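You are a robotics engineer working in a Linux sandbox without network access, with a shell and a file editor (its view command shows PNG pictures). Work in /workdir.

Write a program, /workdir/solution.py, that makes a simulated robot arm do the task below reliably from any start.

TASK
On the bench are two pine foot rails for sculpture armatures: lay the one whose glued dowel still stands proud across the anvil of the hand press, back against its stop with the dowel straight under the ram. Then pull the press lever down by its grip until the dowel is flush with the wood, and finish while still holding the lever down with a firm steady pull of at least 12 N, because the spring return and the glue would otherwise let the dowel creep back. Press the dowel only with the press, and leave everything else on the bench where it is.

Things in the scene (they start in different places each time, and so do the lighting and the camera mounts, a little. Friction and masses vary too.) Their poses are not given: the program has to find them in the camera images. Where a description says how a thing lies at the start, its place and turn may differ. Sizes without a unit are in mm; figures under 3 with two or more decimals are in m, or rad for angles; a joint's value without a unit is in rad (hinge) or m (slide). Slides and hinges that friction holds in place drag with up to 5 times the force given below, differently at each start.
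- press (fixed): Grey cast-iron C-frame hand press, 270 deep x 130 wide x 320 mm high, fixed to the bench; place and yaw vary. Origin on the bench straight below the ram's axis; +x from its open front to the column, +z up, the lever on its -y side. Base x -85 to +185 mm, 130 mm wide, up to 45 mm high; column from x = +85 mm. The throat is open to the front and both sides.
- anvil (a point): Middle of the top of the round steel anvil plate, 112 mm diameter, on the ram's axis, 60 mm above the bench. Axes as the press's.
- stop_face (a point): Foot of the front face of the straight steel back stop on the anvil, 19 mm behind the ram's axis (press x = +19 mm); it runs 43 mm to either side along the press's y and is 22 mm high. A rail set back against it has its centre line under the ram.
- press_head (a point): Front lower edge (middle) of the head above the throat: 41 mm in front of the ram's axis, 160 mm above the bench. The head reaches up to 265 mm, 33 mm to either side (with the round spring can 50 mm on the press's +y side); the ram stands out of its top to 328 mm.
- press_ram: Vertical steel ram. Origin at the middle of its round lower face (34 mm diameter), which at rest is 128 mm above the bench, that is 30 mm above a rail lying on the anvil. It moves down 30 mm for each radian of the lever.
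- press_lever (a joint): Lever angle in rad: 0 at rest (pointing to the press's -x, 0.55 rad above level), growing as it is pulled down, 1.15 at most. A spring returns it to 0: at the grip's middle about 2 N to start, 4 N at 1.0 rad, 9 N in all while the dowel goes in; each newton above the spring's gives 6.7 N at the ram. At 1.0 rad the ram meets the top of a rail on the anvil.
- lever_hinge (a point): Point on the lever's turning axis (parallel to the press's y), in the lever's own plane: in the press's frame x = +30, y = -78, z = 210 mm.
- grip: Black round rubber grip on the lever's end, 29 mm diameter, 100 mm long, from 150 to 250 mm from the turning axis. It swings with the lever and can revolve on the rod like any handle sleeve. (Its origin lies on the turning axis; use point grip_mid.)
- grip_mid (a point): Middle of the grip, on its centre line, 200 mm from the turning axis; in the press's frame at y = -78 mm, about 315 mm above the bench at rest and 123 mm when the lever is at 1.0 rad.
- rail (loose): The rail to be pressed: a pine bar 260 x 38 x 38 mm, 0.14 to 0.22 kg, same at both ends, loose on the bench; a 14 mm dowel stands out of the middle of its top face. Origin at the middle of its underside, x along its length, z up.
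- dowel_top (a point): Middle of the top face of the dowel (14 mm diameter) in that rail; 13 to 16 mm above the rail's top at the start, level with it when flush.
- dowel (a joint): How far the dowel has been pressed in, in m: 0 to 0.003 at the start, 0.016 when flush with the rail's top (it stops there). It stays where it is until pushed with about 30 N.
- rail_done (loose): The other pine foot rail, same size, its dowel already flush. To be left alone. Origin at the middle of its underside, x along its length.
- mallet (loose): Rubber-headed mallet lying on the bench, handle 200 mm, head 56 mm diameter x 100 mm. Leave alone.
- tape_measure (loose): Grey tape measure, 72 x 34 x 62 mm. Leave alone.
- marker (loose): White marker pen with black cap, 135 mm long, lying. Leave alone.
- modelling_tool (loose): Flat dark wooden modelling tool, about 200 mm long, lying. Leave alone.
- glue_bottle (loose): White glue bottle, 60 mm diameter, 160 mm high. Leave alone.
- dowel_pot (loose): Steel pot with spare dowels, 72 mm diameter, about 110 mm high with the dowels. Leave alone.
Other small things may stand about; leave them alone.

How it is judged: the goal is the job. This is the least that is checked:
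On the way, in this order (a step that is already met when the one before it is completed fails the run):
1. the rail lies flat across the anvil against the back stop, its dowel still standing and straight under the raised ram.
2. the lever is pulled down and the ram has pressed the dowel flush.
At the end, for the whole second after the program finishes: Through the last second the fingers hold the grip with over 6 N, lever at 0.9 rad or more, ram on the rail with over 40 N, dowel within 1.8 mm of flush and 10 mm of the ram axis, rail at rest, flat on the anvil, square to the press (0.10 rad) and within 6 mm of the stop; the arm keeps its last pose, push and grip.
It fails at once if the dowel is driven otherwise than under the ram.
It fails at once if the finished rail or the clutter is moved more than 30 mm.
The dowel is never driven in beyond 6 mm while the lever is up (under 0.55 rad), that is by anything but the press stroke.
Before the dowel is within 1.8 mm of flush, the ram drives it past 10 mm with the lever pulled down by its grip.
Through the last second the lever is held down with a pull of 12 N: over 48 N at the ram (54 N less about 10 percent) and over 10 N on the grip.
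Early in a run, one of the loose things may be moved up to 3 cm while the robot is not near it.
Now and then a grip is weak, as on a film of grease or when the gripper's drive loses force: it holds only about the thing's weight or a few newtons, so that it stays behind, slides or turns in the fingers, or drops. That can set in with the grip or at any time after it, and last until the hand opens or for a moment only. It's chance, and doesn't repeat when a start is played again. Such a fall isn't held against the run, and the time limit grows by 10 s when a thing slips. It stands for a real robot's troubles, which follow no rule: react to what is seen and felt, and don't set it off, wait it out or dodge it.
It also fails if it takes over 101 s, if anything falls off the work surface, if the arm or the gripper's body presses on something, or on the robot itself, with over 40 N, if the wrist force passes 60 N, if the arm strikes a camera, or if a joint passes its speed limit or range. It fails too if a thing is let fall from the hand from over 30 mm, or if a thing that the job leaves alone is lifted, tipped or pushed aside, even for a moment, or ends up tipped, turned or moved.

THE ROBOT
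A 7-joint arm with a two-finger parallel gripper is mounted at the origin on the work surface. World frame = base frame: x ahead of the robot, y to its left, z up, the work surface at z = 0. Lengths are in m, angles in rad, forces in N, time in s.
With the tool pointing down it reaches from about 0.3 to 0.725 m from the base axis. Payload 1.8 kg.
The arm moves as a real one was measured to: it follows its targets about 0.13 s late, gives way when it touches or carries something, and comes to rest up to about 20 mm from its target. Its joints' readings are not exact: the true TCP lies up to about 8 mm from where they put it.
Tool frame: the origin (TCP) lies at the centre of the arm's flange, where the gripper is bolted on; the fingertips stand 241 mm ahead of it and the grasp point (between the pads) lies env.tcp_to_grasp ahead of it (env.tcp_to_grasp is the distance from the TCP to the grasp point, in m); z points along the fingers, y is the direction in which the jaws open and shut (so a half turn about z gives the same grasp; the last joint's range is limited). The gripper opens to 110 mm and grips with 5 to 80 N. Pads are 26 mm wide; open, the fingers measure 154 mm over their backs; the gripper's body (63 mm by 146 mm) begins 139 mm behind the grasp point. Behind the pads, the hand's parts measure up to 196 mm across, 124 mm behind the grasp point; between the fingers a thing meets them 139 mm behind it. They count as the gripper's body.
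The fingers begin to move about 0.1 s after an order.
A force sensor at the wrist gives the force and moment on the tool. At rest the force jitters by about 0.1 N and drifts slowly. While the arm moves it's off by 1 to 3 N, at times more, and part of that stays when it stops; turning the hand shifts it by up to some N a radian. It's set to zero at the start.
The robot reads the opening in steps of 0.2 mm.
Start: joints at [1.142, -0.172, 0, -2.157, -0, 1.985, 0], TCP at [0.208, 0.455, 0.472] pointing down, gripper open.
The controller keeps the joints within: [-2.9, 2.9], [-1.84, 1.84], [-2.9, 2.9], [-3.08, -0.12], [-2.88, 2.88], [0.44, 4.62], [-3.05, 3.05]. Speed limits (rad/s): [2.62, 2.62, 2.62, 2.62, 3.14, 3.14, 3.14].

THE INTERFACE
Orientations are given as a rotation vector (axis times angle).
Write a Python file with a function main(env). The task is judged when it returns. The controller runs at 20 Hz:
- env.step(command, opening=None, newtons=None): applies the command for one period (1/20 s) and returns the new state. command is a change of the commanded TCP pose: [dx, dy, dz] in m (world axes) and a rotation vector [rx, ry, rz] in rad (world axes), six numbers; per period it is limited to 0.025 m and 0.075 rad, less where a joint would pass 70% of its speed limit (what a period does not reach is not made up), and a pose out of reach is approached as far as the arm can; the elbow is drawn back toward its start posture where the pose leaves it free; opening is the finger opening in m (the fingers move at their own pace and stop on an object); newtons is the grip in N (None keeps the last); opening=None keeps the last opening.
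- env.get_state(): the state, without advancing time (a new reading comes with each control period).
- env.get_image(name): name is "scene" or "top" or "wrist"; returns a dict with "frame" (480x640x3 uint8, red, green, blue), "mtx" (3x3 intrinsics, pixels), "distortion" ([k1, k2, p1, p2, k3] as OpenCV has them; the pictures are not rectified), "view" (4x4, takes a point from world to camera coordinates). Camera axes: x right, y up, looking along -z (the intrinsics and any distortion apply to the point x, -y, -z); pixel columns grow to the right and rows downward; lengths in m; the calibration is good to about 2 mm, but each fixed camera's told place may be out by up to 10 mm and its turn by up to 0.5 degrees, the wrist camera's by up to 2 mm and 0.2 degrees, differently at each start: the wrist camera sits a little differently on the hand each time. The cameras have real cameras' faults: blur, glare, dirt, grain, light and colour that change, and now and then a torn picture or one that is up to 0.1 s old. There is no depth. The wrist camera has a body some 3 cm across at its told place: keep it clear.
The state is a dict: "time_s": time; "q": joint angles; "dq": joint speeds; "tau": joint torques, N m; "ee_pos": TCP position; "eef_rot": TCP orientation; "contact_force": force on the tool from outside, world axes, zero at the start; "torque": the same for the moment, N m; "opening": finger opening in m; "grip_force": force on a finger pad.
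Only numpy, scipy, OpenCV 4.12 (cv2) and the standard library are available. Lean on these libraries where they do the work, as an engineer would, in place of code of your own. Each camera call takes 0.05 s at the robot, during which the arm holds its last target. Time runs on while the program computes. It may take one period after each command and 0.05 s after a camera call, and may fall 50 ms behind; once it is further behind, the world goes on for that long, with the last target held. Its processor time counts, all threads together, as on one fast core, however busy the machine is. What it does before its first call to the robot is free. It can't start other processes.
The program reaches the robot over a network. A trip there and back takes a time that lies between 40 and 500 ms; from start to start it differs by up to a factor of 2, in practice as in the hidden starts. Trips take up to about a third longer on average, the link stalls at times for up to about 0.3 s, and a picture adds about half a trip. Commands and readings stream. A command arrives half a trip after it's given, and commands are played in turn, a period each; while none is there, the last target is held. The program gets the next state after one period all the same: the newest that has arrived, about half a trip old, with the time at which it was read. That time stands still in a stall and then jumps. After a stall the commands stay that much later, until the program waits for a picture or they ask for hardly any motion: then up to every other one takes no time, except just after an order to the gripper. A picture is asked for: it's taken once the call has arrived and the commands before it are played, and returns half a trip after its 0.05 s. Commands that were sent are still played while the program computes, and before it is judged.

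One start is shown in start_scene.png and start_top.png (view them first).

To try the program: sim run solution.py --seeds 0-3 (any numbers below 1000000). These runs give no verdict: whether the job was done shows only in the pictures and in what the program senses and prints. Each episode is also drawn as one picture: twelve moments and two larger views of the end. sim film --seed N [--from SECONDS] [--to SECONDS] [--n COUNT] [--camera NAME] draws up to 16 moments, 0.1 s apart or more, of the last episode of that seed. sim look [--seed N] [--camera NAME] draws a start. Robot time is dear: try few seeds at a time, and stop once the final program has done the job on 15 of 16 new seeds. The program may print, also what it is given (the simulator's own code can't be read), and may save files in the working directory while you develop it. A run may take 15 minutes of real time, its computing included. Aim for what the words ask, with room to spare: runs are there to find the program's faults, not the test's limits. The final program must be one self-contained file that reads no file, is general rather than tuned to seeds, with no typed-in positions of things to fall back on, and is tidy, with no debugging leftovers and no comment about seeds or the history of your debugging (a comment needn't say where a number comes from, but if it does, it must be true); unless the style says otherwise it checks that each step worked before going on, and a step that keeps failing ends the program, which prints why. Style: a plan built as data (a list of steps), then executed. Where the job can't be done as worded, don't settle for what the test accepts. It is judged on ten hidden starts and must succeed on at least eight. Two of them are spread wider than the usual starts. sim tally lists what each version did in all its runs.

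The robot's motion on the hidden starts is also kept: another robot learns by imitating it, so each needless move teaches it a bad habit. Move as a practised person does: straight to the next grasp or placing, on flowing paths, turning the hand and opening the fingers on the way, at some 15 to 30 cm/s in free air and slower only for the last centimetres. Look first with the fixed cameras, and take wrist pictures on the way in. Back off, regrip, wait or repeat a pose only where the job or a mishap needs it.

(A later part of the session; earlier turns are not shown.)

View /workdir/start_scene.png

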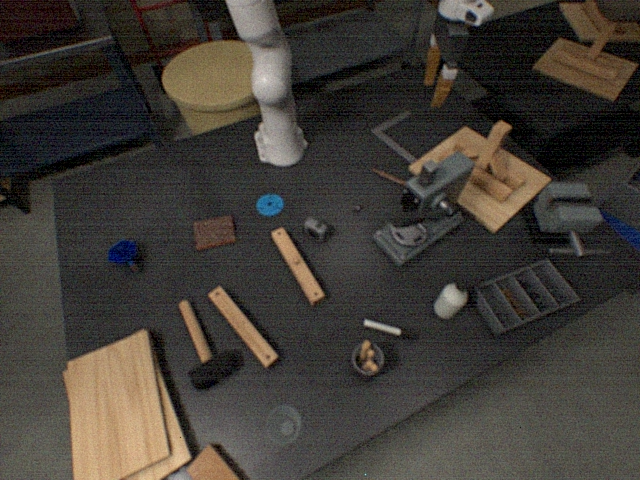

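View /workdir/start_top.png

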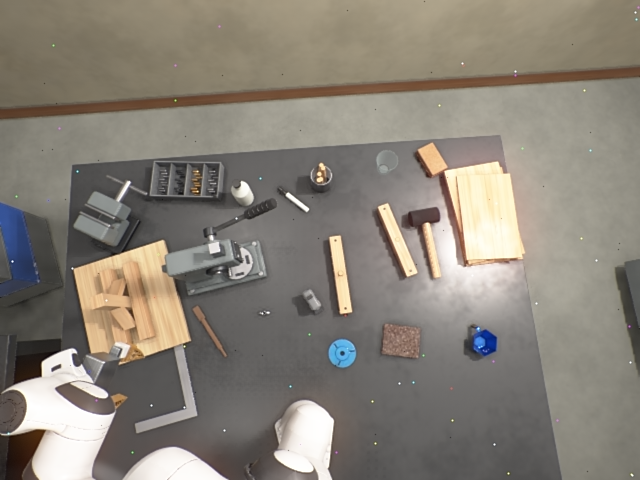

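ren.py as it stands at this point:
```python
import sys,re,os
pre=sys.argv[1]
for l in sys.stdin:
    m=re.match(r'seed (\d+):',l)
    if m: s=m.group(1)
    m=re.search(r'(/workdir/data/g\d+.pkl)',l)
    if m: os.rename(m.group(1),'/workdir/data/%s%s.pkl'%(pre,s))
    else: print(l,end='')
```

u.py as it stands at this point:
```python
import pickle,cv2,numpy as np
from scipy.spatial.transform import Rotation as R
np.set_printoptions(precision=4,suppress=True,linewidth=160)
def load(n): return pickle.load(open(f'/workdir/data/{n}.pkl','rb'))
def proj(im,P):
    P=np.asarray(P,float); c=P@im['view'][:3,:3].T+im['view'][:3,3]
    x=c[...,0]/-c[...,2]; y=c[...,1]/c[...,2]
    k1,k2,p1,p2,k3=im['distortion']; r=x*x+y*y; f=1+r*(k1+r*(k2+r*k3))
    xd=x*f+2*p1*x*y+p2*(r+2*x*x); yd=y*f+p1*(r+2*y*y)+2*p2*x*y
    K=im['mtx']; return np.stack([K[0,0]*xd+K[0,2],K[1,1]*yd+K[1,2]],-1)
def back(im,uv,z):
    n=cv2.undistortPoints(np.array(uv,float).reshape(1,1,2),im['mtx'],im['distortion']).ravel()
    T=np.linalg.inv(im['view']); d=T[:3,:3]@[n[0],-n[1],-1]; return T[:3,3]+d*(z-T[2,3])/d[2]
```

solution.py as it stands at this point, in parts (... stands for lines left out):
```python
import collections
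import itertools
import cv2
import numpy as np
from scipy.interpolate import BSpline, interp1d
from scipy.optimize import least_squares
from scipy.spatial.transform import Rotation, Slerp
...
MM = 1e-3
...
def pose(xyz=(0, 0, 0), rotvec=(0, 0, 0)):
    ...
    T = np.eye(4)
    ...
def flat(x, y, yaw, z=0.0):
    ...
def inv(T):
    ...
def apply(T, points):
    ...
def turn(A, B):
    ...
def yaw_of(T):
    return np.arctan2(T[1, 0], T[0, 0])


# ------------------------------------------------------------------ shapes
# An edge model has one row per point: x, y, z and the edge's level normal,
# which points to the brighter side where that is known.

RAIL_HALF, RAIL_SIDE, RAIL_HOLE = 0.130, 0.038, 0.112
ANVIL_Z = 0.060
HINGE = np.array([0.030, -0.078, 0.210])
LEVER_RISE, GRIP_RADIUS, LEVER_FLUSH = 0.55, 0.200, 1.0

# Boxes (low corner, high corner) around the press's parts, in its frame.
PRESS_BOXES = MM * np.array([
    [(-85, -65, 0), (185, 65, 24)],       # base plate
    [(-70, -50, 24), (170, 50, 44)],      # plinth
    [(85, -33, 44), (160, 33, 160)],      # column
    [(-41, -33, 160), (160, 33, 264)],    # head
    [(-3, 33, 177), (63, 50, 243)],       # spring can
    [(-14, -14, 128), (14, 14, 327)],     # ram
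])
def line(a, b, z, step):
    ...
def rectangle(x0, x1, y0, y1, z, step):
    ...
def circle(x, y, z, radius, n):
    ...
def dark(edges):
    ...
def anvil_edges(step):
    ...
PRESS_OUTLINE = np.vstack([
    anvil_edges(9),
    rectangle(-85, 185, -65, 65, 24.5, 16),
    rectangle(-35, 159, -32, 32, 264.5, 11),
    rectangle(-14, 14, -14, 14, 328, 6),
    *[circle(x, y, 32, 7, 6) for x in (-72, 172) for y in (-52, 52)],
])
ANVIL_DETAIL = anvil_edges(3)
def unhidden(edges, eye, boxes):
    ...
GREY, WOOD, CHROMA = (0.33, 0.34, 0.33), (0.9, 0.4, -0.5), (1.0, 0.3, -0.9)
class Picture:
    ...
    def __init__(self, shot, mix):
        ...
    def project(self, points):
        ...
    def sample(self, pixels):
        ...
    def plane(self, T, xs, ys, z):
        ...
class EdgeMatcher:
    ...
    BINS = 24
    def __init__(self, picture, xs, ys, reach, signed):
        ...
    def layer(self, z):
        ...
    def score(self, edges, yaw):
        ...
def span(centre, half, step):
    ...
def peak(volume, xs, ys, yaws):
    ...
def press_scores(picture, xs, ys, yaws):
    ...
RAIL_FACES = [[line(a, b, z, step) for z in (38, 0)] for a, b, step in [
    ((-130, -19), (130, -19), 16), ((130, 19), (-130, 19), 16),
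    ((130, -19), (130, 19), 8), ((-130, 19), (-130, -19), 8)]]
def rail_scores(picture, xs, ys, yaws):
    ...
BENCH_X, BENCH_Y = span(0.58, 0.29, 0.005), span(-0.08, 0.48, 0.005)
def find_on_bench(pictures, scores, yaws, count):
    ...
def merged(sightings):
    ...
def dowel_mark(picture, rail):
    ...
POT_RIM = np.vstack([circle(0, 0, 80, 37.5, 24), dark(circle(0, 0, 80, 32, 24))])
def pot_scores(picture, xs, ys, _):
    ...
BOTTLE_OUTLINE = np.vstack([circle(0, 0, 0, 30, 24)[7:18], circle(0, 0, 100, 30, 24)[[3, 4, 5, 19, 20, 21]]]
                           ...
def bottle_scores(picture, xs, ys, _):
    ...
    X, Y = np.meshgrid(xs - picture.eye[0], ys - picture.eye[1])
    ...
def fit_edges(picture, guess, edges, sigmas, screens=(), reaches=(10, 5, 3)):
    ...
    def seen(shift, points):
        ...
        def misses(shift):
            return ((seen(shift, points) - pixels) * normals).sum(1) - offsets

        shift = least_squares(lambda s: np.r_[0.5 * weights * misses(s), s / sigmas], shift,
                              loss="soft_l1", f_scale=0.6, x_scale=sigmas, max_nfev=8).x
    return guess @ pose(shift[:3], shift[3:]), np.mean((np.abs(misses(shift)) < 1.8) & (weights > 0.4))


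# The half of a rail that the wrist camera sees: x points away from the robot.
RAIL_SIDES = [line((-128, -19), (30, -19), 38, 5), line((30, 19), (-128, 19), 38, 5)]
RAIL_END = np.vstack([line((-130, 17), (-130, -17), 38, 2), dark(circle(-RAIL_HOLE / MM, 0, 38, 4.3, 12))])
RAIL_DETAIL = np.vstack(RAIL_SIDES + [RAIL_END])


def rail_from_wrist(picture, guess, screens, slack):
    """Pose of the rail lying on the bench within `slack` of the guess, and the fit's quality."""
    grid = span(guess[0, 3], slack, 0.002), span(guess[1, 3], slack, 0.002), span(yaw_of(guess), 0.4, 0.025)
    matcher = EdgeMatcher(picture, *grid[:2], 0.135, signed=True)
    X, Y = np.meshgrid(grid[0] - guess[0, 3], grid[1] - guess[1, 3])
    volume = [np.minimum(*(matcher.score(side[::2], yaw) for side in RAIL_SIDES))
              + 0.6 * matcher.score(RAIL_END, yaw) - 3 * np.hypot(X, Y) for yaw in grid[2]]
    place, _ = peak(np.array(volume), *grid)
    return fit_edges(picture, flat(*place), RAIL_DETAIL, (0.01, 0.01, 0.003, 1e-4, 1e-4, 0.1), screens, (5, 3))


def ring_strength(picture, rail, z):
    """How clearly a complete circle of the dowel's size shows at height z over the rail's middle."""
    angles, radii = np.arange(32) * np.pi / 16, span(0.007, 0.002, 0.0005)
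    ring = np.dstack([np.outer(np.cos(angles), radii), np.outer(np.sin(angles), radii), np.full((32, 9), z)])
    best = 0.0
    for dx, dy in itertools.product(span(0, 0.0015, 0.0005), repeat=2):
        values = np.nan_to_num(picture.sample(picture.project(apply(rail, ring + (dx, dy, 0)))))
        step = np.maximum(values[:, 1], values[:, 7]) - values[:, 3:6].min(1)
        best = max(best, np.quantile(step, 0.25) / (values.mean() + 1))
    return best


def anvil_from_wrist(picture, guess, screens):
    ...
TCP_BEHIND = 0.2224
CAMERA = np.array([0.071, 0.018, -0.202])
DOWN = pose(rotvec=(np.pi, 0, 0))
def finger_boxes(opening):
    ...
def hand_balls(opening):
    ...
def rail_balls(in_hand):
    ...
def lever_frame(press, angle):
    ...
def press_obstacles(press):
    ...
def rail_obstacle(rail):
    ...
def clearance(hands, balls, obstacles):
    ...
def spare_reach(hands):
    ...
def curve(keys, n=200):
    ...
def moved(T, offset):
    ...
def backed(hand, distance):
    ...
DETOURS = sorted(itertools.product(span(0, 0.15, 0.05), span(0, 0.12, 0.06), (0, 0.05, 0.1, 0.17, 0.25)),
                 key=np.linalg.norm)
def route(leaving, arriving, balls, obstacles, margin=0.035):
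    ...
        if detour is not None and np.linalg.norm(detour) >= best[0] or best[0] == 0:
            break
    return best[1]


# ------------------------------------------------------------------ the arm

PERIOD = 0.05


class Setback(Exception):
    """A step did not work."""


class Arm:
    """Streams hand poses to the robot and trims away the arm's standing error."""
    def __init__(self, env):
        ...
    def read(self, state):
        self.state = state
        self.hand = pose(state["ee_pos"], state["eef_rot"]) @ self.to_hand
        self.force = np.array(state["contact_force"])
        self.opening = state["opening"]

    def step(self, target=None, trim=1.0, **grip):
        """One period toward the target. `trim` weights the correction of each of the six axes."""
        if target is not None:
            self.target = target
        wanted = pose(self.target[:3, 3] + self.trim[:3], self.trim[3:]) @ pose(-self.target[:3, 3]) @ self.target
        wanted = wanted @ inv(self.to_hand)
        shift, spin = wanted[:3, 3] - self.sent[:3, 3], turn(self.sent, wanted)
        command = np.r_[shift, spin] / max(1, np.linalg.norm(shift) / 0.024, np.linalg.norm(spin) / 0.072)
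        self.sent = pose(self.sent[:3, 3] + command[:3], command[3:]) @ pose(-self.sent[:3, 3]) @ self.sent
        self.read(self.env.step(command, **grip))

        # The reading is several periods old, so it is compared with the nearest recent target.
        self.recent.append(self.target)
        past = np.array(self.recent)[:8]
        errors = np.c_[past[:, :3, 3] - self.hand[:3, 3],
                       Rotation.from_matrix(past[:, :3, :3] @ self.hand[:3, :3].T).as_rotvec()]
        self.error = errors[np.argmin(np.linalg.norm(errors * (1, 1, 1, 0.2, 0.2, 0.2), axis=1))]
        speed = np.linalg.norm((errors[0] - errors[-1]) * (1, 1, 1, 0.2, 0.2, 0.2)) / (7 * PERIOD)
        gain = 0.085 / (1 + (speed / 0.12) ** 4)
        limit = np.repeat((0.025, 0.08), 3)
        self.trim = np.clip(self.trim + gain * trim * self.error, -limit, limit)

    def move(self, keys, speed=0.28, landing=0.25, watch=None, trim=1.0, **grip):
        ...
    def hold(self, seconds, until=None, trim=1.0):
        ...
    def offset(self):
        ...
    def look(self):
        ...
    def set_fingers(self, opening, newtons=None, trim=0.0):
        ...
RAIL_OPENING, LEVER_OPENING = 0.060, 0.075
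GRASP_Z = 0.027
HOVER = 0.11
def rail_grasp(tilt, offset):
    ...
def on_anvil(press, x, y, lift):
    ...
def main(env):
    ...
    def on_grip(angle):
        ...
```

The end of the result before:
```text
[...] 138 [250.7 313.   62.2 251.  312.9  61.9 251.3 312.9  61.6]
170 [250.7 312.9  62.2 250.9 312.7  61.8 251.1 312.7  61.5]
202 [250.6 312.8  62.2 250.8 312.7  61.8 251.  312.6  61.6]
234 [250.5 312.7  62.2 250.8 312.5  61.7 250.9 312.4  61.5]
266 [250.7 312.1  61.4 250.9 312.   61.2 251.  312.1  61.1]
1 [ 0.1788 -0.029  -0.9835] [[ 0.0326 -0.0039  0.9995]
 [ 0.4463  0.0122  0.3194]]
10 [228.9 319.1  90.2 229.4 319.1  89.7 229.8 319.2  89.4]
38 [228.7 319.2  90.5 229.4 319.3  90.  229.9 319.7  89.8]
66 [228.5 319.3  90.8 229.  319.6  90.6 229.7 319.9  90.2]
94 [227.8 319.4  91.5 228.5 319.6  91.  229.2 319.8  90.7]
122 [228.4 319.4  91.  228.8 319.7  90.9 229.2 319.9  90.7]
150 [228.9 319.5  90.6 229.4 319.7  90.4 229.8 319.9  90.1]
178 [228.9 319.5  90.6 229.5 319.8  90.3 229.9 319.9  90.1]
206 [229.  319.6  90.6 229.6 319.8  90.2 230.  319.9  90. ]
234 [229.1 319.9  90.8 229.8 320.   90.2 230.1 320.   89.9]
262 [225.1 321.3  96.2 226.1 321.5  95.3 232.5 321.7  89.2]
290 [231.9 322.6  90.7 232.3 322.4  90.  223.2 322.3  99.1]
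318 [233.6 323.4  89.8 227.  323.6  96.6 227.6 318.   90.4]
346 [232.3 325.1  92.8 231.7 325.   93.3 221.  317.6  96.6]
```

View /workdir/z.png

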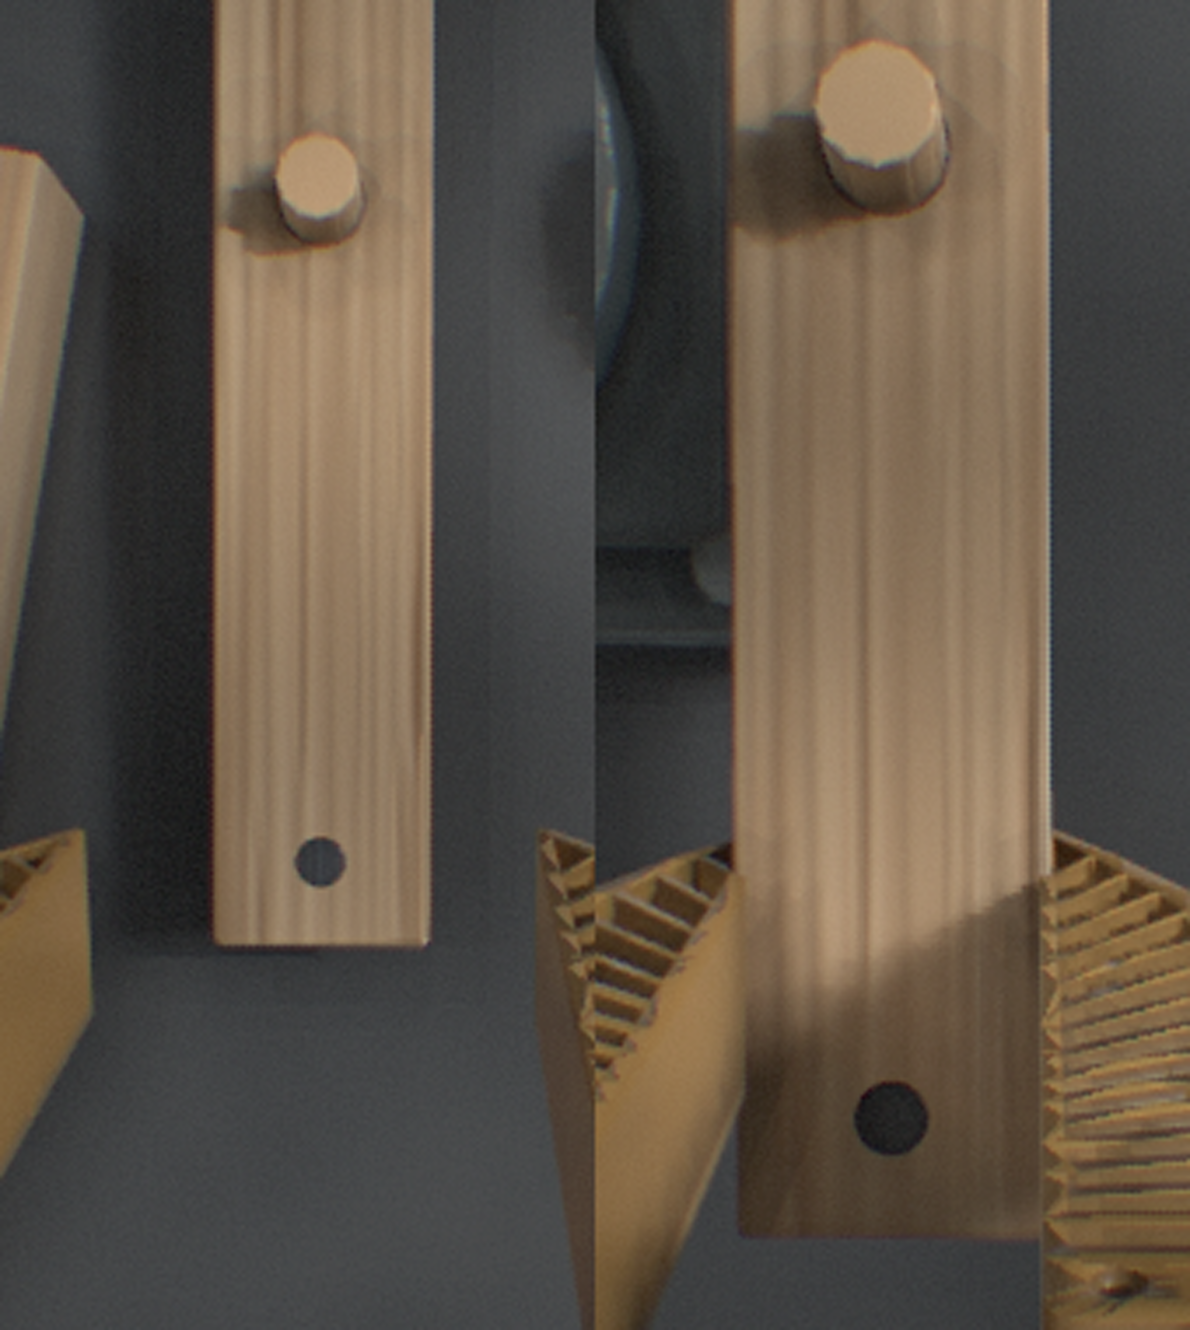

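```bash
cd /workdir; python3 - <<'E'
import re
v=open('vis.py').read()
v=v.replace("RAIL_HALF, RAIL_SIDE, RAIL_HOLE = 0.130, 0.038, 0.112","RAIL_HALF, RAIL_SIDE, DOWEL_TOP = 0.130, 0.038, 0.0525")
open('vis.py','w').write(v)
c=open('ctl.py').read()
a=c.index("# The half of a rail that"); b=c.index("def rail_from_wrist")
c=c[:a]+'''# The half of a rail that the wrist camera sees; x points away from the robot.
RAIL_SIDES = [line((-128, -19.1), (30, -19.1), 38, 5), line((30, 19.1), (-128, 19.1), 38, 5)]
RAIL_END = np.vstack([line((-130, 15), (-130, -15), 38, 2), dark(circle(-115.2, 0, 38, 4.4, 12))])
DOWEL_FOOT = dark(circle(0, 0, 38, 7.4, 48)[16:33])
RAIL_DETAIL = np.vstack(RAIL_SIDES + [RAIL_END, DOWEL_FOOT])
RAIL_PAST_FINGERS = np.vstack([side[side[:, 0] > -0.07] for side in RAIL_SIDES] + [RAIL_END, DOWEL_FOOT])


'''+c[b:]
c=c.replace("(0.01, 0.01, 0.003, 1e-4, 1e-4, 0.1), screens, (5, 3))","(0.01, 0.01, 0.005, 1e-4, 1e-4, 0.1), screens,\n                     (5, 4, 3))")
c=c.replace('''def ring_strength(''','''def held_rail_from_wrist(picture, guess, grasp_x):
    """Pose of the rail in the fingers, which may have slid or turned about the pads."""
    pivot = np.array([grasp_x, 0, RAIL_SIDE / 2])
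    edges = RAIL_PAST_FINGERS - np.r_[pivot, 0, 0]
    at_pivot, quality = fit_edges(picture, guess @ pose(pivot), edges, (0.004, 0.002, 0.002, 1e-4, 0.03, 0.01))
    return at_pivot @ pose(-pivot), quality


def ring_strength(''')
c=c.replace("gain = 0.085 /","gain = 0.07 /")
c=c.replace('''        self.opening = state["opening"]
''','''        self.opening = state["opening"]
        # The moment reading includes the gripper's own weight once the hand leans.
        self.moment = state["torque"] - GRIPPER_MOMENT * np.cross(self.hand[:3, 2], (0, 0, -1))
''')
c=c.replace("PERIOD = 0.05\n","PERIOD = 0.05\nGRIPPER_MOMENT = 2.07\n")
open('ctl.py','w').write(c)
E
cat > job.py <<'E'


# ------------------------------------------------------------------ the job

RAIL_OPENING, WIDE_OPENING, GRIP_NEWTONS = 0.058, 0.072, 75
GRASP_Z = 0.028
BUMP_NEWTONS = 15
LEAST_PULL, MOST_PULL = 22.0, 36.0


def rail_grasp(tilt, offset, height=GRASP_Z):
    """The hand in the rail's frame: at the near end, leaning toward the robot so that
    the wrist camera stays clear of the press's head."""
    return pose((-offset, 0, height), (0, -tilt, 0)) @ DOWN


GRASPS = [rail_grasp(*g) for g in [(0.22, 0.096), (0.3, 0.1), (0.16, 0.103), (0.11, 0.11), (0.07, 0.114)]]


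def facing_away(rail):
    """The same rail with its x axis pointing away from the robot."""
    return rail if rail[:2, 0] @ rail[:2, 3] > 0 else rail @ flat(0, 0, np.pi)


def cheapest(options, lack):
    """The first of the options, unless a later one lacks clearly less."""
    return options[int(np.argmin([max(lack(option), 0) + 0.0005 * k for k, option in enumerate(options)]))]


class Job:
    """What is known of the scene, and the actions of the plan."""

    def __init__(self, env):
        self.env, self.arm = env, Arm(env)
        self.home = self.arm.target
        self.rail_was_moved = False

    # --- geometry

    def obstacles(self):
        return press_obstacles(self.press) + [rail_obstacle(self.other_rail)] + self.tall_things

    def on_anvil(self, x, y=0.0, lift=0.0):
        """Pose of a rail lying across the anvil, displaced in the press's frame."""
        return self.press @ flat(x, y, -np.pi / 2, ANVIL_Z + lift)

    def way_in(self, aside):
        """Rail poses from in front of the throat to just short of the stop."""
        return [self.on_anvil(-0.095, aside, 0.03), self.on_anvil(-0.055, 0.8 * aside, 0.022),
                self.on_anvil(-0.035, 0.4 * aside, 0.007), self.on_anvil(-0.012, 0, 0.005)]

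    def holding(self, rail):
        return rail @ inv(self.in_hand)

    def on_grip(self, angle):
        """The hand across the grip with the lever at an angle, the camera away from the press."""
        return lever_frame(self.press, angle) @ pose((-GRIP_RADIUS, 0, 0), (-self.roll, 0, 0)) @ pose(
            (0, 0, -0.003), (0, np.pi, 0))

    def lever_angle(self):
        grip = apply(inv(lever_frame(self.press, 0)) @ self.arm.hand, (0, 0, -0.003))
        return np.arctan2(-grip[2], -grip[0])

    def pull(self):
        """Force with which the lever is being pulled down."""
        return (self.arm.force - self.free_force) @ lever_frame(self.press, self.lever_angle())[:3, 2]

    def fingers(self):
        return self.arm.hand, finger_boxes(self.arm.opening)

    def travel(self, keys, watch=None, **how):
        """A move through free air that gives way and fails on meeting anything."""
        arm, before = self.arm, self.arm.force

        def bumped():
            return np.linalg.norm(arm.force - before) > BUMP_NEWTONS

        stopped = arm.move(keys, watch=lambda: bumped() or watch and watch(), **how)
        if bumped():
            arm.move([arm.target, moved(arm.hand, 0.001 * (arm.force - before))], trim=0)
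            raise Setback("the hand met something on its way")
        return stopped

    def look_until(self, interpret, failure):
        """Read a wrist picture, taking another if it is spoiled."""
        for _ in range(3):
            result = interpret(self.arm.look())
            if result is not None:
                return result
        raise Setback(failure)

    # --- finding things

    def survey(self):
        shots = [self.env.get_image(name) for name in ("top", "scene")]
        grey, wood = ([Picture(shot, mix) for shot in shots] for mix in (GREY, WOOD))
        press = find_on_bench(grey, press_scores, span(np.pi / 2, 0.9, 0.06), 1)[0]
        self.press, score = merged(press)
        if score < 0.36:
            raise Setback("the press is not to be seen")
        rails = find_on_bench(wood, rail_scores, span(0, np.pi / 2, 0.05), 2)
        if min(merged(rail)[1] for rail in rails) < 0.68:
            raise Setback("the two rails are not to be seen")
        rails.sort(key=lambda rail: -sum(dowel_mark(p, flat(*place)) for p, (place, _) in zip(grey, rail)))
        self.rail, self.other_rail = (facing_away(merged(rail)[0]) for rail in rails)

        pot, pot_score = merged(find_on_bench(grey, pot_scores, [0], 1)[0])
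        bottle, bottle_score = merged(find_on_bench(grey, bottle_scores, [0], 1)[0])
        self.tall_things = []
        if pot_score > 0.33:
            self.tall_things.append((pot, (-0.012, -0.012, 0), (0.012, 0.012, 0.09), 0.024))
        if bottle_score > 0.5:
            self.tall_things.append((bottle, (0, 0, 0), (0, 0, 0.13), 0.03))
        self.carry_height = 0.10 if pot_score > 0.33 else 0.15

    def choose_grasp(self):
        """The grasp, the pose to look from and the way into the press with the most room."""
        obstacles, balls = self.obstacles(), hand_balls(RAIL_OPENING)

        def way_lack(aside):
            path = curve(self.way_in(aside), 12)[:9]
            return 0.02 - clearance(path, rail_balls(np.eye(4)), self.tall_things).min() if self.tall_things else 0

        self.aside = cheapest([0.005, 0.018, 0.03], way_lack)

        def grasp_lack(option):
            grasp, view = option
            at_rail = curve([self.rail @ view @ grasp, self.rail @ grasp], 5)
            hands = np.vstack([at_rail, [self.way_in(self.aside)[0] @ grasp, self.on_anvil(0) @ grasp]])
            room = clearance(at_rail, balls, press_obstacles(self.press)).min()
            return max(0.025 - room, 0) + max(-spare_reach(hands).min(), 0)

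        views = [pose(offset) for offset in [(-0.02, 0, 0.11), (0, 0, 0.11), (-0.05, 0, 0.09), (-0.02, -0.035, 0.1)]]
        self.grasp, self.view = cheapest(list(itertools.product(GRASPS, views)), grasp_lack)

    def reach_over_rail(self):
        self.choose_grasp()
        keys = route([self.arm.target], [self.rail @ self.view @ self.grasp], hand_balls(WIDE_OPENING),
                     self.obstacles(), 0.045)
        self.travel(keys, landing=0.12, opening=RAIL_OPENING)
        self.arm.hold(0.2)

    def locate_rail(self):
        def interpret(shot):
            rail, quality = rail_from_wrist(Picture(shot, CHROMA), self.rail, [self.fingers()], 0.055)
            print('  rail', quality, (inv(self.rail) @ rail)[:3, 3], yaw_of(inv(self.rail) @ rail))  #DBG
            return (rail, shot) if quality > 0.6 else None

        self.rail, self.shot = self.look_until(interpret, "the rail is not where it was seen")
        self.free_moment = self.arm.moment

    def check_dowel(self):
        picture = Picture(self.shot, GREY)
        flush, proud = (ring_strength(picture, self.rail, z) for z in (RAIL_SIDE, DOWEL_TOP))
        print('  rings', flush, proud)  #DBG
        if flush > 1.3 * proud + 0.02:
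            raise Setback("this rail's dowel is flush")
        if self.rail_was_moved and proud < 0.02:
            raise Setback("no dowel stands on this rail")

    # --- the rail

    def grasp_rail(self):
        arm, goal = self.arm, self.rail @ self.grasp
        self.travel([arm.target, backed(goal, 0.06), goal], speed=0.17, landing=0.3)
        arm.hold(0.8, lambda: arm.offset() < 0.005)
        print('  grasp err', (inv(goal) @ arm.hand)[:3, 3], turn(goal, arm.hand), arm.force)  #DBG
        self.close_on_rail()

    def close_on_rail(self):
        arm = self.arm
        arm.set_fingers(0.0, GRIP_NEWTONS)
        if not 0.031 < arm.opening < 0.041:
            raise Setback("the fingers did not close on the rail")
        # The jaws centre the rail and square it; its place along them is as it lay.
        hand = inv(self.rail) @ arm.hand
        self.in_hand = inv(rail_grasp(np.arctan2(hand[0, 2], -hand[2, 2]), -hand[0, 3], hand[2, 3]))
        self.rail_was_moved = True

    def carry_rail(self):
        arm, loads = self.arm, collections.deque(maxlen=4)

        def slipping():
            """The overhanging rail's moment about the jaws' axis vanishes when it turns or drops."""
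            if (arm.hand @ self.in_hand)[2, 3] > self.rail[2, 3] + 0.008:
                loads.append((self.free_moment - arm.moment) @ arm.hand[:3, 1])
            return arm.opening < 0.028 or len(loads) == loads.maxlen and np.mean(loads) < 0.085

        balls = np.vstack([hand_balls(RAIL_SIDE), rail_balls(self.in_hand)])
        front = self.holding(self.way_in(self.aside)[0])
        leaving = [moved(arm.target, (0, 0, k * self.carry_height)) for k in (0, 0.6, 1)]
        arriving = [front] if self.carry_height < 0.12 else [moved(front, (0, 0, 0.05)), front]
        while self.travel(route(leaving, arriving, balls, self.obstacles()), slipping, speed=0.22, landing=0.12):
            self.check_rail_held()
            loads.clear()
            leaving = [arm.target, moved(arm.target, (0, 0, max(front[2, 3] - arm.target[2, 3], 0)))]
        arm.hold(0.2)

    def check_rail_held(self):
        def interpret(shot):
            if self.arm.opening < 0.028:
                raise Setback("the rail has dropped")
            guess = self.arm.hand @ self.in_hand
            rail, quality = held_rail_from_wrist(Picture(shot, CHROMA), guess, inv(self.in_hand)[0, 3])
            print('  held', quality, (inv(guess) @ rail)[:3, 3], turn(np.eye(4), inv(guess) @ rail))  #DBG
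            return (rail, shot) if quality > 0.6 and np.linalg.norm(turn(guess, rail)) < 0.08 else None

        rail, self.shot = self.look_until(interpret, "the rail has slipped in the fingers")
        self.in_hand = inv(self.arm.hand) @ rail

    def locate_anvil(self):
        def interpret(shot):
            rail = rail_obstacle(self.arm.hand @ self.in_hand)
            press, quality = anvil_from_wrist(Picture(shot, GREY), self.press, [(rail[0], np.array([rail[1:3]]))])
            print('  anvil', quality, (inv(self.press) @ press)[:3, 3], turn(self.press, press))  #DBG
            return press if quality > 0.6 else None

        press = interpret(self.shot)
        self.press = self.look_until(interpret, "the anvil is not to be seen") if press is None else press

    def seat_rail(self):
        """In just above the anvil, then back against the stop and down."""
        arm, moment = self.arm, self.arm.moment

        def place():
            return (inv(self.on_anvil(0)) @ arm.hand @ self.in_hand)[:3, 3]

        def push():
            return (moment - arm.moment) @ arm.hand[:3, 0] / TCP_BEHIND

        self.travel([arm.target] + [self.holding(rail) for rail in self.way_in(self.aside)[1:]]
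                    + [self.holding(self.on_anvil(0, 0, 0.003))], speed=0.08, landing=0.45)
        print('  in', place(), arm.force, push())  #DBG
        arm.move([arm.target, self.holding(self.on_anvil(0.007, 0, -0.004))], speed=0.03, trim=0)
        arm.hold(0.3, trim=0)
        print('  seat', place(), arm.force, push(), arm.moment - moment, turn(self.on_anvil(0), arm.hand @ self.in_hand))  #DBG
        along, back, height = place()
        if back < -0.005 or height > 0.008:
            raise Setback("the rail did not reach the stop")

    def release_rail(self):
        self.arm.set_fingers(WIDE_OPENING)

        def interpret(shot):
            screens = [self.fingers(), (self.press, PRESS_BOXES[2:])]
            rail, quality = fit_edges(Picture(shot, CHROMA), self.on_anvil(0), RAIL_DETAIL,
                                      (0.01, 0.01, 0.001, 1e-4, 1e-4, 0.05), screens, (24, 10, 4))
            print('  placed', quality, (inv(self.on_anvil(0)) @ rail)[:3, 3], yaw_of(inv(self.on_anvil(0)) @ rail))  #DBG
            return rail if quality > 0.55 else None

        self.rail = self.look_until(interpret, "the rail is not to be seen on the anvil")

    def check_seat(self):
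        error = inv(self.on_anvil(0)) @ self.rail
        if abs(error[0, 3]) > 0.005 or abs(error[1, 3]) > 0.0045 or abs(yaw_of(error)) > 0.05:
            raise Setback("the dowel is not under the ram")

    # --- the lever

    def reach_grip(self):
        arm = self.arm

        def lack(roll):
            self.roll = roll
            return -spare_reach(np.array([backed(self.on_grip(0), 0.07), self.on_grip(0.5), self.on_grip(1)])).min()

        self.roll = cheapest([0, 0.15, 0.3, 0.45, 0.6], lack)
        goal = self.on_grip(0)
        keys = route([arm.target, backed(arm.target, 0.07)], [backed(goal, 0.09), backed(goal, 0.04), goal],
                     hand_balls(WIDE_OPENING), press_obstacles(self.press) + [rail_obstacle(self.rail)], 0.03)
        self.travel(keys, landing=0.3)
        arm.hold(0.8, lambda: arm.offset() < 0.006)
        print('  grip err', self.roll, (inv(goal) @ arm.hand)[:3, 3], turn(goal, arm.hand), arm.force)  #DBG

    def take_grip(self):
        self.free_force = self.arm.force
        self.arm.set_fingers(0.0, GRIP_NEWTONS)
        if not 0.02 < self.arm.opening < 0.034:
            raise Setback("the fingers did not close on the grip")

    def lever_target(self, stroke):
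        """Past the flush angle the stroke only loads the yielding arm, along the pull."""
        angle = min(stroke, LEVER_FLUSH)
        return moved(self.on_grip(angle), -GRIP_RADIUS * (stroke - angle) * lever_frame(self.press, angle)[:3, 2])

    def pull_lever(self):
        """Swing the lever down, then raise the pull to well above what moved the dowel."""
        arm, stroke, rate = self.arm, 0.0, 0.0
        angles, pulls = [], []

        def pull_between(low, high, otherwise):
            chosen = [p for a, p in zip(angles, pulls) if low < a < high]
            return np.median(chosen) if chosen else otherwise

        for k in range(round(12 / PERIOD)):
            angles.append(self.lever_angle())
            pulls.append(self.pull())
            angle, pull = angles[-1], np.mean(pulls[-3:])
            wanted = np.clip(pull_between(0.62, 0.86, 0) + 10, LEAST_PULL, MOST_PULL)
            if k % 4 == 0: print('   %.2f s %.3f a %.3f' % (arm.state['time_s'], stroke, angle), ((arm.force - self.free_force) @ lever_frame(self.press, angle)[:3, :3]).round(1), turn(self.on_grip(angle), arm.hand).round(2), arm.opening, round(arm.state['grip_force']))  #DBG
            if not 0.018 < arm.opening < 0.034 or angle > LEVER_FLUSH + 0.1:
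                raise Setback("the grip has slipped")
            if len(angles) > 8 and angles[-8] > 0.62 and np.mean(pulls[-8:]) < pull_between(0.2, 0.42, 0) + 1.2:
                raise Setback("the lever does not resist as it should")
            if angle > LEVER_FLUSH - 0.07 and pull > wanted - 2 and np.ptp(angles[-8:]) < 0.012:
                return
            swing = 0.5 if angle < 0.82 else 0
            loading = max(wanted - pull, 0) / 85
            rate += np.clip((max(swing, loading) if pull < MOST_PULL else 0) - rate, -0.09, 0.06)
            stroke += rate * PERIOD
            arm.step(self.lever_target(stroke), trim=0)
        raise Setback("the lever does not go down far enough")

    def hold_lever(self):
        angle = self.lever_angle()
        if self.arm.hold(0.7, lambda: self.pull() < 17 or abs(self.lever_angle() - angle) > 0.03, trim=0):
            raise Setback("the pull on the lever did not hold")
        print(f"Dowel flush; holding the lever at {self.lever_angle():.2f} rad with {self.pull():.0f} N.")

    # --- recoveries

    def turn_to_other_rail(self):
        self.rail, self.other_rail = self.other_rail, self.rail

    def let_go(self):
        arm = self.arm
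        if arm.opening < RAIL_OPENING - 0.004:
            arm.set_fingers(RAIL_OPENING)
        arm.move([arm.target, backed(arm.target, max(0.14 - arm.target[2, 3], 0.03))], speed=0.18)

    def withdraw(self):
        """Out of the fixed cameras' way."""
        self.let_go()
        self.travel(route([self.arm.target], [self.home], hand_balls(WIDE_OPENING), self.obstacles(), 0.045))

    def set_rail_down(self):
        """Lay a rail that has turned in the fingers on the nearest free place, and let go."""
        arm = self.arm
        here = arm.target @ self.in_hand
        here = flat(here[0, 3], here[1, 3], yaw_of(here), self.rail[2, 3])
        if arm.opening > 0.028:
            balls = np.vstack([rail_balls(self.in_hand), hand_balls(RAIL_OPENING)])
            places = [here @ pose((0, y, 0)) for y in sorted(span(0, 0.14, 0.01), key=abs)]
            if np.linalg.norm(here[:2, 3] - self.rail[:2, 3]) < 0.08:
                places = [self.rail]
            here = cheapest(places, lambda p: 0.015 - clearance(self.holding(p)[None], balls, self.obstacles())[0])
            goal, before = self.holding(here), arm.force
            above = moved(goal, (0, 0, arm.target[2, 3] - goal[2, 3]))
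            arm.move([arm.target, above, above, goal], speed=0.1, newtons=10, trim=0,
                     watch=lambda: arm.force[2] - before[2] > 8)
            arm.hold(0.3, trim=0)
        self.rail = here
        self.let_go()

    def draw_rail_out(self):
        arm = self.arm
        arm.move([arm.target] + [self.holding(rail) for rail in self.way_in(self.aside)[::-1]], speed=0.08)
        arm.hold(0.2)

    def take_rail_again(self):
        self.arm.move([self.arm.target, self.rail @ self.grasp], speed=0.05)
        self.close_on_rail()
        self.draw_rail_out()

    def back_off_grip(self):
        if self.arm.opening < WIDE_OPENING - 0.004:
            self.arm.set_fingers(WIDE_OPENING)

    def let_lever_up(self):
        """Guide the lever back to rest and open the fingers around its grip."""
        arm = self.arm

        def arc():
            return [arm.target] + [self.on_grip(a) for a in np.linspace(self.lever_angle(), 0, 8)]

        arm.move(arc(), speed=0.15, trim=0, newtons=10, watch=lambda: self.pull() < -3 or arm.opening < 0.018)
        arm.set_fingers(WIDE_OPENING)
        arm.move(arc(), speed=0.15)
        arm.hold(0.8, lambda: arm.offset() < 0.006)


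# ------------------------------------------------------------------ the plan

Step = collections.namedtuple("Step", "name action recovery resume tries")

PLAN = [
    #    name               action                 after a setback: do      and resume at     tries
    Step("survey",          Job.survey,            None,                    "survey",         5),
    Step("reach rail",      Job.reach_over_rail,   Job.withdraw,            "survey",         2),
    Step("locate rail",     Job.locate_rail,       Job.withdraw,            "survey",         3),
    Step("check dowel",     Job.check_dowel,       Job.turn_to_other_rail,  "reach rail",     3),
    Step("grasp rail",      Job.grasp_rail,        Job.let_go,              "reach rail",     3),
    Step("carry rail",      Job.carry_rail,        Job.set_rail_down,       "reach rail",     4),
    Step("check hold",      Job.check_rail_held,   Job.set_rail_down,       "reach rail",     3),
    Step("locate anvil",    Job.locate_anvil,      None,                    "check hold",     2),
    Step("seat rail",       Job.seat_rail,         Job.draw_rail_out,       "check hold",     3),
    Step("release rail",    Job.release_rail,      Job.withdraw,            "survey",         2),
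    Step("check seat",      Job.check_seat,        Job.take_rail_again,     "check hold",     3),
    Step("reach grip",      Job.reach_grip,        None,                    "reach grip",     2),
    Step("take grip",       Job.take_grip,         Job.back_off_grip,       "reach grip",     3),
    Step("pull lever",      Job.pull_lever,        Job.let_lever_up,        "take grip",      4),
    Step("hold lever",      Job.hold_lever,        Job.let_lever_up,        "take grip",      3),
]


def main(env):
    job, failures, names = Job(env), collections.Counter(), [step.name for step in PLAN]
    index = 0
    while index < len(PLAN):
        step = PLAN[index]
        print('%.1f' % job.arm.state['time_s'], step.name)  #DBG
        try:
            step.action(job)
            index += 1
        except Setback as setback:
            failures[step.name] += 1
            if failures[step.name] >= step.tries:
                print(f"Giving up at '{step.name}': {setback}.")
                return
            print(f"Setback at '{step.name}': {setback}.")
            try:
                if step.recovery:
                    step.recovery(job)
            except Setback as second:
                print(f"Giving up: no recovery from '{step.name}', {second}.")
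                return
            index = names.index(step.resume)
E
cat > go.sh <<'E'
cd /workdir; cat vis.py ctl.py job.py > full.py; grep -v '#DBG' full.py > solution.py; cat full.py $3 rec.py > dev.py; sim run dev.py --seeds $1 | python3 ren.py $2 > out_$2.txt; cat out_$2.txt
E
cat vis.py ctl.py job.py > full.py
cat > t3.py <<'E'
# offline planner check on surveyed starts
from u import load
import full as S, numpy as np, time, sys
from multiprocessing import Pool
class Env:
    tcp_to_grasp=.2224
    def __init__(s,d): s.d=d
    def get_state(s): return s.d['state']
    def get_image(s,n): return s.d[n][0]
def f(s):
    j=S.Job(Env(load('s%d'%s))); j.survey(); t=time.process_time(); j.choose_grasp(); o='%d tall %d aside %.3f grasp %d view %s'%(s,len(j.tall_things),j.aside,[i for i,g in enumerate(S.GRASPS) if g is j.grasp][0],j.view[:3,3])
    def rep(keys,balls,obs,n):
        p=S.curve(keys,100); c=S.clearance(p,balls,obs); L=np.linalg.norm(np.diff(p[:,:3,3],axis=0),axis=1).sum()
        return ' | via %d clr %3.0f mid %3.0f reach %3.0f L %.2f'%(len(keys)-n,c.min()*1e3,c[25:80].min()*1e3,S.spare_reach(p).min()*1e3,L)
    hov=j.rail@j.view@j.grasp; b=S.hand_balls(.072)
    o+=rep(S.route([j.arm.target],[hov],b,j.obstacles(),.045),b,j.obstacles(),2)
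    g=j.rail@j.grasp; j.in_hand=S.inv(j.grasp); b=np.vstack([S.hand_balls(.038),S.rail_balls(j.in_hand)])
    o+=rep(S.route([S.moved(g,(0,0,k*.1)) for k in (0,.6,1)],[j.holding(j.way_in(j.aside)[0])],b,j.obstacles()),b,j.obstacles(),4)
    g=j.on_anvil(0)@j.grasp
    def lack(r):
        j.roll=r; return -S.spare_reach(np.array([S.backed(j.on_grip(0), 0.07), j.on_grip(0.5), j.on_grip(1)])).min()
    j.roll=S.cheapest([0,.15,.3,.45,.6],lack); goal=j.on_grip(0); b=S.hand_balls(.072); ob=S.press_obstacles(j.press)+[S.rail_obstacle(j.on_anvil(0))]
    o+=rep(S.route([g,S.backed(g,.07)],[S.backed(goal,.09),S.backed(goal,.04),goal],b,ob,.03),b,ob,5)+' roll %.2f t %.2f'%(j.roll,time.process_time()-t)
    return o
if __name__=='__main__':
    for r in Pool(4).map(f,range(48)): print(r)
E
OMP_NUM_THREADS=1 python3 t3.py
```

```text
0 tall 2 aside 0.030 grasp 0 view [-0.02  0.    0.11] | via 0 clr  91 mid 102 reach  39 L 0.73 | via 0 clr  35 mid  43 reach 108 L 0.26 | via 1 clr  14 mid  35 reach  52 L 0.52 roll 0.15 t 0.09
1 tall 2 aside 0.005 grasp 0 view [-0.02  0.    0.11] | via 0 clr  98 mid 115 reach  28 L 0.85 | via 1 clr  37 mid  54 reach 118 L 0.44 | via 1 clr  14 mid  32 reach  30 L 0.51 roll 0.00 t 0.07
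2 tall 2 aside 0.005 grasp 0 view [-0.02  0.    0.11] | via 0 clr  65 mid  65 reach  30 L 0.77 | via 0 clr  39 mid  50 reach   3 L 0.29 | via 1 clr  15 mid  29 reach   7 L 0.53 roll 0.00 t 0.16
3 tall 2 aside 0.005 grasp 0 view [-0.02  0.    0.11] | via 0 clr  83 mid 110 reach  15 L 0.72 | via 0 clr  29 mid  41 reach  42 L 0.28 | via 1 clr  14 mid  31 reach  34 L 0.51 roll 0.00 t 0.07
4 tall 2 aside 0.005 grasp 0 view [-0.02  0.    0.11] | via 0 clr  99 mid 129 reach  25 L 0.75 | via 0 clr  37 mid  60 reach  72 L 0.29 | via 1 clr  15 mid  29 reach  50 L 0.53 roll 0.00 t 0.10
5 tall 2 aside 0.005 grasp 0 view [-0.02  0.    0.11] | via 0 clr  51 mid  60 reach  74 L 0.69 | via 0 clr  38 mid  42 reach  54 L 0.24 | via 1 clr  15 mid  32 reach  62 L 0.54 roll 0.00 t 0.15
6 tall 2 aside 0.005 grasp 2 view [-0.02  0.    0.11] | via 0 clr  58 mid  58 reach  50 L 0.62 | via 0 clr  43 mid  65 reach   7 L 0.27 | via 1 clr  14 mid  30 reach  35 L 0.51 roll 0.00 t 0.07
7 tall 2 aside 0.005 grasp 0 view [-0.02  0.    0.11] | via 0 clr 104 mid 109 reach  18 L 0.81 | via 0 clr  43 mid  51 reach   1 L 0.47 | via 1 clr  14 mid  35 reach  46 L 0.54 roll 0.00 t 0.11
8 tall 2 aside 0.005 grasp 0 view [-0.02  0.    0.11] | via 0 clr 101 mid 170 reach  61 L 0.74 | via 1 clr  43 mid  52 reach  89 L 0.40 | via 1 clr  14 mid  32 reach  10 L 0.51 roll 0.00 t 0.07
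9 tall 1 aside 0.005 grasp 0 view [-0.02  0.    0.11] | via 1 clr  48 mid  48 reach 101 L 0.70 | via 0 clr  24 mid  24 reach  72 L 0.28 | via 1 clr  14 mid  32 reach  66 L 0.51 roll 0.00 t 0.14
10 tall 2 aside 0.005 grasp 0 view [-0.02  0.    0.11] | via 0 clr 111 mid 119 reach  47 L 0.85 | via 0 clr  43 mid  53 reach  86 L 0.48 | via 1 clr  14 mid  36 reach  16 L 0.54 roll 0.00 t 0.11
11 tall 2 aside 0.005 grasp 0 view [-0.02  0.    0.11] | via 0 clr  91 mid 114 reach  92 L 0.62 | via 0 clr  36 mid  36 reach 119 L 0.18 | via 1 clr  15 mid  35 reach  48 L 0.52 roll 0.15 t 0.10
12 tall 2 aside 0.005 grasp 0 view [-0.02  0.    0.11] | via 0 clr  83 mid 100 reach  84 L 0.83 | via 0 clr  26 mid  39 reach  73 L 0.45 | via 1 clr  14 mid  35 reach  32 L 0.54 roll 0.00 t 0.11
13 tall 1 aside 0.005 grasp 0 view [-0.02  0.    0.11] | via 0 clr  81 mid 105 reach  78 L 0.79 | via 1 clr  16 mid  47 reach 106 L 0.48 | via 1 clr  14 mid  32 reach  18 L 0.50 roll 0.15 t 0.07
14 tall 2 aside 0.005 grasp 0 view [-0.02  0.    0.11] | via 0 clr  59 mid  59 reach  75 L 0.76 | via 0 clr  19 mid  34 reach  99 L 0.23 | via 1 clr  14 mid  33 reach  59 L 0.51 roll 0.00 t 0.07
15 tall 2 aside 0.005 grasp 0 view [-0.02  0.    0.11] | via 0 clr  83 mid 104 reach  37 L 0.79 | via 0 clr  31 mid  43 reach  34 L 0.41 | via 1 clr  14 mid  30 reach  63 L 0.53 roll 0.00 t 0.14
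16 tall 2 aside 0.005 grasp 0 view [-0.02  0.    0.11] | via 1 clr  86 mid 120 reach   0 L 0.71 | via 0 clr  20 mid  34 reach  33 L 0.45 | via 1 clr  14 mid  33 reach  50 L 0.50 roll 0.15 t 0.07
17 tall 2 aside 0.005 grasp 0 view [-0.02  0.    0.11] | via 0 clr 128 mid 230 reach   1 L 0.70 | via 0 clr  43 mid  60 reach  52 L 0.38 | via 1 clr  14 mid  33 reach  50 L 0.50 roll 0.15 t 0.07
18 tall 2 aside 0.005 grasp 2 view [-0.05  0.    0.09] | via 1 clr  -4 mid  40 reach  74 L 0.76 | via 0 clr -29 mid -29 reach   5 L 0.35 | via 1 clr  15 mid  30 reach  20 L 0.53 roll 0.00 t 0.72
19 tall 2 aside 0.030 grasp 3 view [-0.02  0.    0.11] | via 0 clr 167 mid 248 reach   3 L 0.61 | via 0 clr  36 mid  44 reach   7 L 0.37 | via 1 clr  14 mid  34 reach  11 L 0.50 roll 0.15 t 0.07
20 tall 2 aside 0.005 grasp 0 view [-0.02  0.    0.11] | via 1 clr  45 mid  62 reach  59 L 0.82 | via 0 clr  19 mid  34 reach  68 L 0.31 | via 1 clr  14 mid  30 reach  47 L 0.51 roll 0.00 t 0.11
21 tall 1 aside 0.005 grasp 0 view [-0.02  0.    0.11] | via 0 clr  98 mid 104 reach  69 L 0.71 | via 0 clr  43 mid  72 reach  71 L 0.39 | via 1 clr  15 mid  29 reach  23 L 0.53 roll 0.00 t 0.10
22 tall 2 aside 0.005 grasp 0 view [-0.02  0.    0.11] | via 1 clr  45 mid  47 reach  92 L 0.72 | via 0 clr  27 mid  27 reach  39 L 0.34 | via 1 clr  14 mid  31 reach  47 L 0.51 roll 0.00 t 0.15
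23 tall 2 aside 0.005 grasp 0 view [-0.02  0.    0.11] | via 0 clr  62 mid  68 reach  92 L 0.83 | via 1 clr  43 mid  50 reach  76 L 0.38 | via 1 clr  14 mid  36 reach  41 L 0.54 roll 0.00 t 0.11
24 tall 2 aside 0.005 grasp 0 view [-0.02  0.    0.11] | via 0 clr  88 mid 116 reach  19 L 0.77 | via 0 clr  33 mid  44 reach  21 L 0.39 | via 1 clr  14 mid  30 reach  35 L 0.51 roll 0.00 t 0.07
25 tall 2 aside 0.005 grasp 0 view [-0.02  0.    0.11] | via 0 clr  94 mid 102 reach  71 L 0.90 | via 1 clr  21 mid  64 reach 109 L 0.37 | via 1 clr  14 mid  32 reach  52 L 0.53 roll 0.00 t 0.09
26 tall 2 aside 0.005 grasp 0 view [-0.02  0.    0.11] | via 0 clr 104 mid 104 reach  34 L 0.62 | via 0 clr  43 mid  81 reach  49 L 0.25 | via 1 clr  14 mid  32 reach  56 L 0.51 roll 0.00 t 0.07
27 tall 2 aside 0.005 grasp 0 view [-0.02  0.    0.11] | via 1 clr  45 mid  98 reach  48 L 0.80 | via 0 clr   8 mid  23 reach  51 L 0.29 | via 1 clr  14 mid  32 reach  48 L 0.53 roll 0.00 t 0.27
28 tall 2 aside 0.005 grasp 0 view [-0.02  0.    0.11] | via 0 clr 143 mid 143 reach  32 L 0.77 | via 0 clr  43 mid  59 reach  32 L 0.47 | via 1 clr  14 mid  31 reach  36 L 0.53 roll 0.00 t 0.09
29 tall 1 aside 0.005 grasp 0 view [-0.02  0.    0.11] | via 0 clr  91 mid 105 reach  77 L 0.86 | via 0 clr  42 mid  53 reach 157 L 0.38 | via 1 clr  14 mid  32 reach  39 L 0.50 roll 0.15 t 0.07
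30 tall 2 aside 0.005 grasp 0 view [-0.02  0.    0.11] | via 0 clr  80 mid 134 reach  37 L 0.75 | via 0 clr   6 mid  26 reach  90 L 0.27 | via 1 clr  14 mid  31 reach  70 L 0.51 roll 0.00 t 0.07
31 tall 2 aside 0.005 grasp 0 view [-0.02  0.    0.11] | via 0 clr 138 mid 138 reach  24 L 0.73 | via 0 clr  43 mid  79 reach  73 L 0.27 | via 1 clr  14 mid  30 reach  65 L 0.51 roll 0.00 t 0.07
32 tall 2 aside 0.005 grasp 0 view [-0.02  0.    0.11] | via 1 clr  44 mid  44 reach  85 L 0.78 | via 1 clr  31 mid  47 reach  27 L 0.43 | via 1 clr  14 mid  32 reach  58 L 0.53 roll 0.00 t 0.14
33 tall 2 aside 0.005 grasp 0 view [-0.02  0.    0.11] | via 0 clr 110 mid 119 reach  47 L 0.82 | via 1 clr  25 mid  52 reach 121 L 0.37 | via 1 clr  14 mid  32 reach  50 L 0.50 roll 0.15 t 0.07
34 tall 2 aside 0.005 grasp 0 view [-0.02  0.    0.11] | via 0 clr  90 mid 206 reach  57 L 0.75 | via 1 clr  29 mid  45 reach 118 L 0.42 | via 1 clr  14 mid  36 reach  36 L 0.51 roll 0.15 t 0.08
35 tall 2 aside 0.005 grasp 0 view [-0.02  0.    0.11] | via 0 clr  81 mid 104 reach  48 L 0.80 | via 0 clr  19 mid  34 reach 118 L 0.47 | via 1 clr  14 mid  33 reach  10 L 0.51 roll 0.00 t 0.07
36 tall 2 aside 0.005 grasp 0 view [-0.02  0.    0.11] | via 0 clr 118 mid 118 reach  31 L 0.87 | via 0 clr  43 mid  62 reach  36 L 0.44 | via 1 clr  14 mid  29 reach  38 L 0.51 roll 0.00 t 0.09
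37 tall 2 aside 0.005 grasp 0 view [-0.02  0.    0.11] | via 0 clr 155 mid 155 reach   1 L 0.83 | via 0 clr  43 mid  52 reach  30 L 0.54 | via 1 clr  14 mid  32 reach  62 L 0.51 roll 0.00 t 0.07
38 tall 2 aside 0.005 grasp 0 view [-0.02  0.    0.11] | via 1 clr  38 mid  46 reach  46 L 0.82 | via 0 clr   8 mid  27 reach  28 L 0.34 | via 1 clr  14 mid  31 reach   4 L 0.51 roll 0.00 t 0.14
39 tall 2 aside 0.005 grasp 0 view [-0.02  0.    0.11] | via 0 clr  48 mid  53 reach 104 L 0.60 | via 0 clr  27 mid  27 reach  66 L 0.26 | via 1 clr  14 mid  31 reach  36 L 0.53 roll 0.00 t 0.18
40 tall 1 aside 0.005 grasp 0 view [-0.02  0.    0.11] | via 0 clr  87 mid 182 reach  39 L 0.68 | via 0 clr  16 mid  32 reach  87 L 0.37 | via 1 clr  14 mid  30 reach  34 L 0.50 roll 0.15 t 0.08
41 tall 2 aside 0.005 grasp 0 view [-0.02  0.    0.11] | via 0 clr 113 mid 133 reach  77 L 0.61 | via 1 clr  34 mid  34 reach 108 L 0.18 | via 1 clr  14 mid  32 reach  18 L 0.51 roll 0.00 t 0.09
42 tall 2 aside 0.005 grasp 0 view [-0.02  0.    0.11] | via 0 clr  97 mid 105 reach  33 L 0.88 | via 0 clr  32 mid  56 reach 171 L 0.41 | via 1 clr  14 mid  36 reach  62 L 0.51 roll 0.15 t 0.07
43 tall 2 aside 0.005 grasp 0 view [-0.02  0.    0.11] | via 0 clr  95 mid  95 reach  29 L 0.83 | via 0 clr  43 mid  57 reach  93 L 0.27 | via 1 clr  14 mid  32 reach  41 L 0.51 roll 0.00 t 0.07
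44 tall 1 aside 0.005 grasp 0 view [-0.02  0.    0.11] | via 0 clr 183 mid 183 reach  34 L 0.74 | via 0 clr  43 mid  52 reach 111 L 0.37 | via 1 clr  14 mid  32 reach  28 L 0.51 roll 0.00 t 0.07
45 tall 2 aside 0.005 grasp 0 view [-0.02  0.    0.11] | via 0 clr 114 mid 131 reach  78 L 0.74 | via 0 clr  26 mid  35 reach  99 L 0.38 | via 1 clr  14 mid  32 reach  35 L 0.51 roll 0.00 t 0.07
46 tall 1 aside 0.005 grasp 0 view [-0.02  0.    0.11] | via 0 clr 105 mid 159 reach  53 L 0.75 | via 0 clr  32 mid  41 reach 128 L 0.30 | via 1 clr  14 mid  32 reach  31 L 0.51 roll 0.00 t 0.07
47 tall 1 aside 0.005 grasp 0 view [-0.02  0.    0.11] | via 0 clr 138 mid 145 reach  30 L 0.90 | via 0 clr  43 mid  59 reach 103 L 0.60 | via 1 clr  14 mid  30 reach  23 L 0.50 roll 0.15 t 0.07
```

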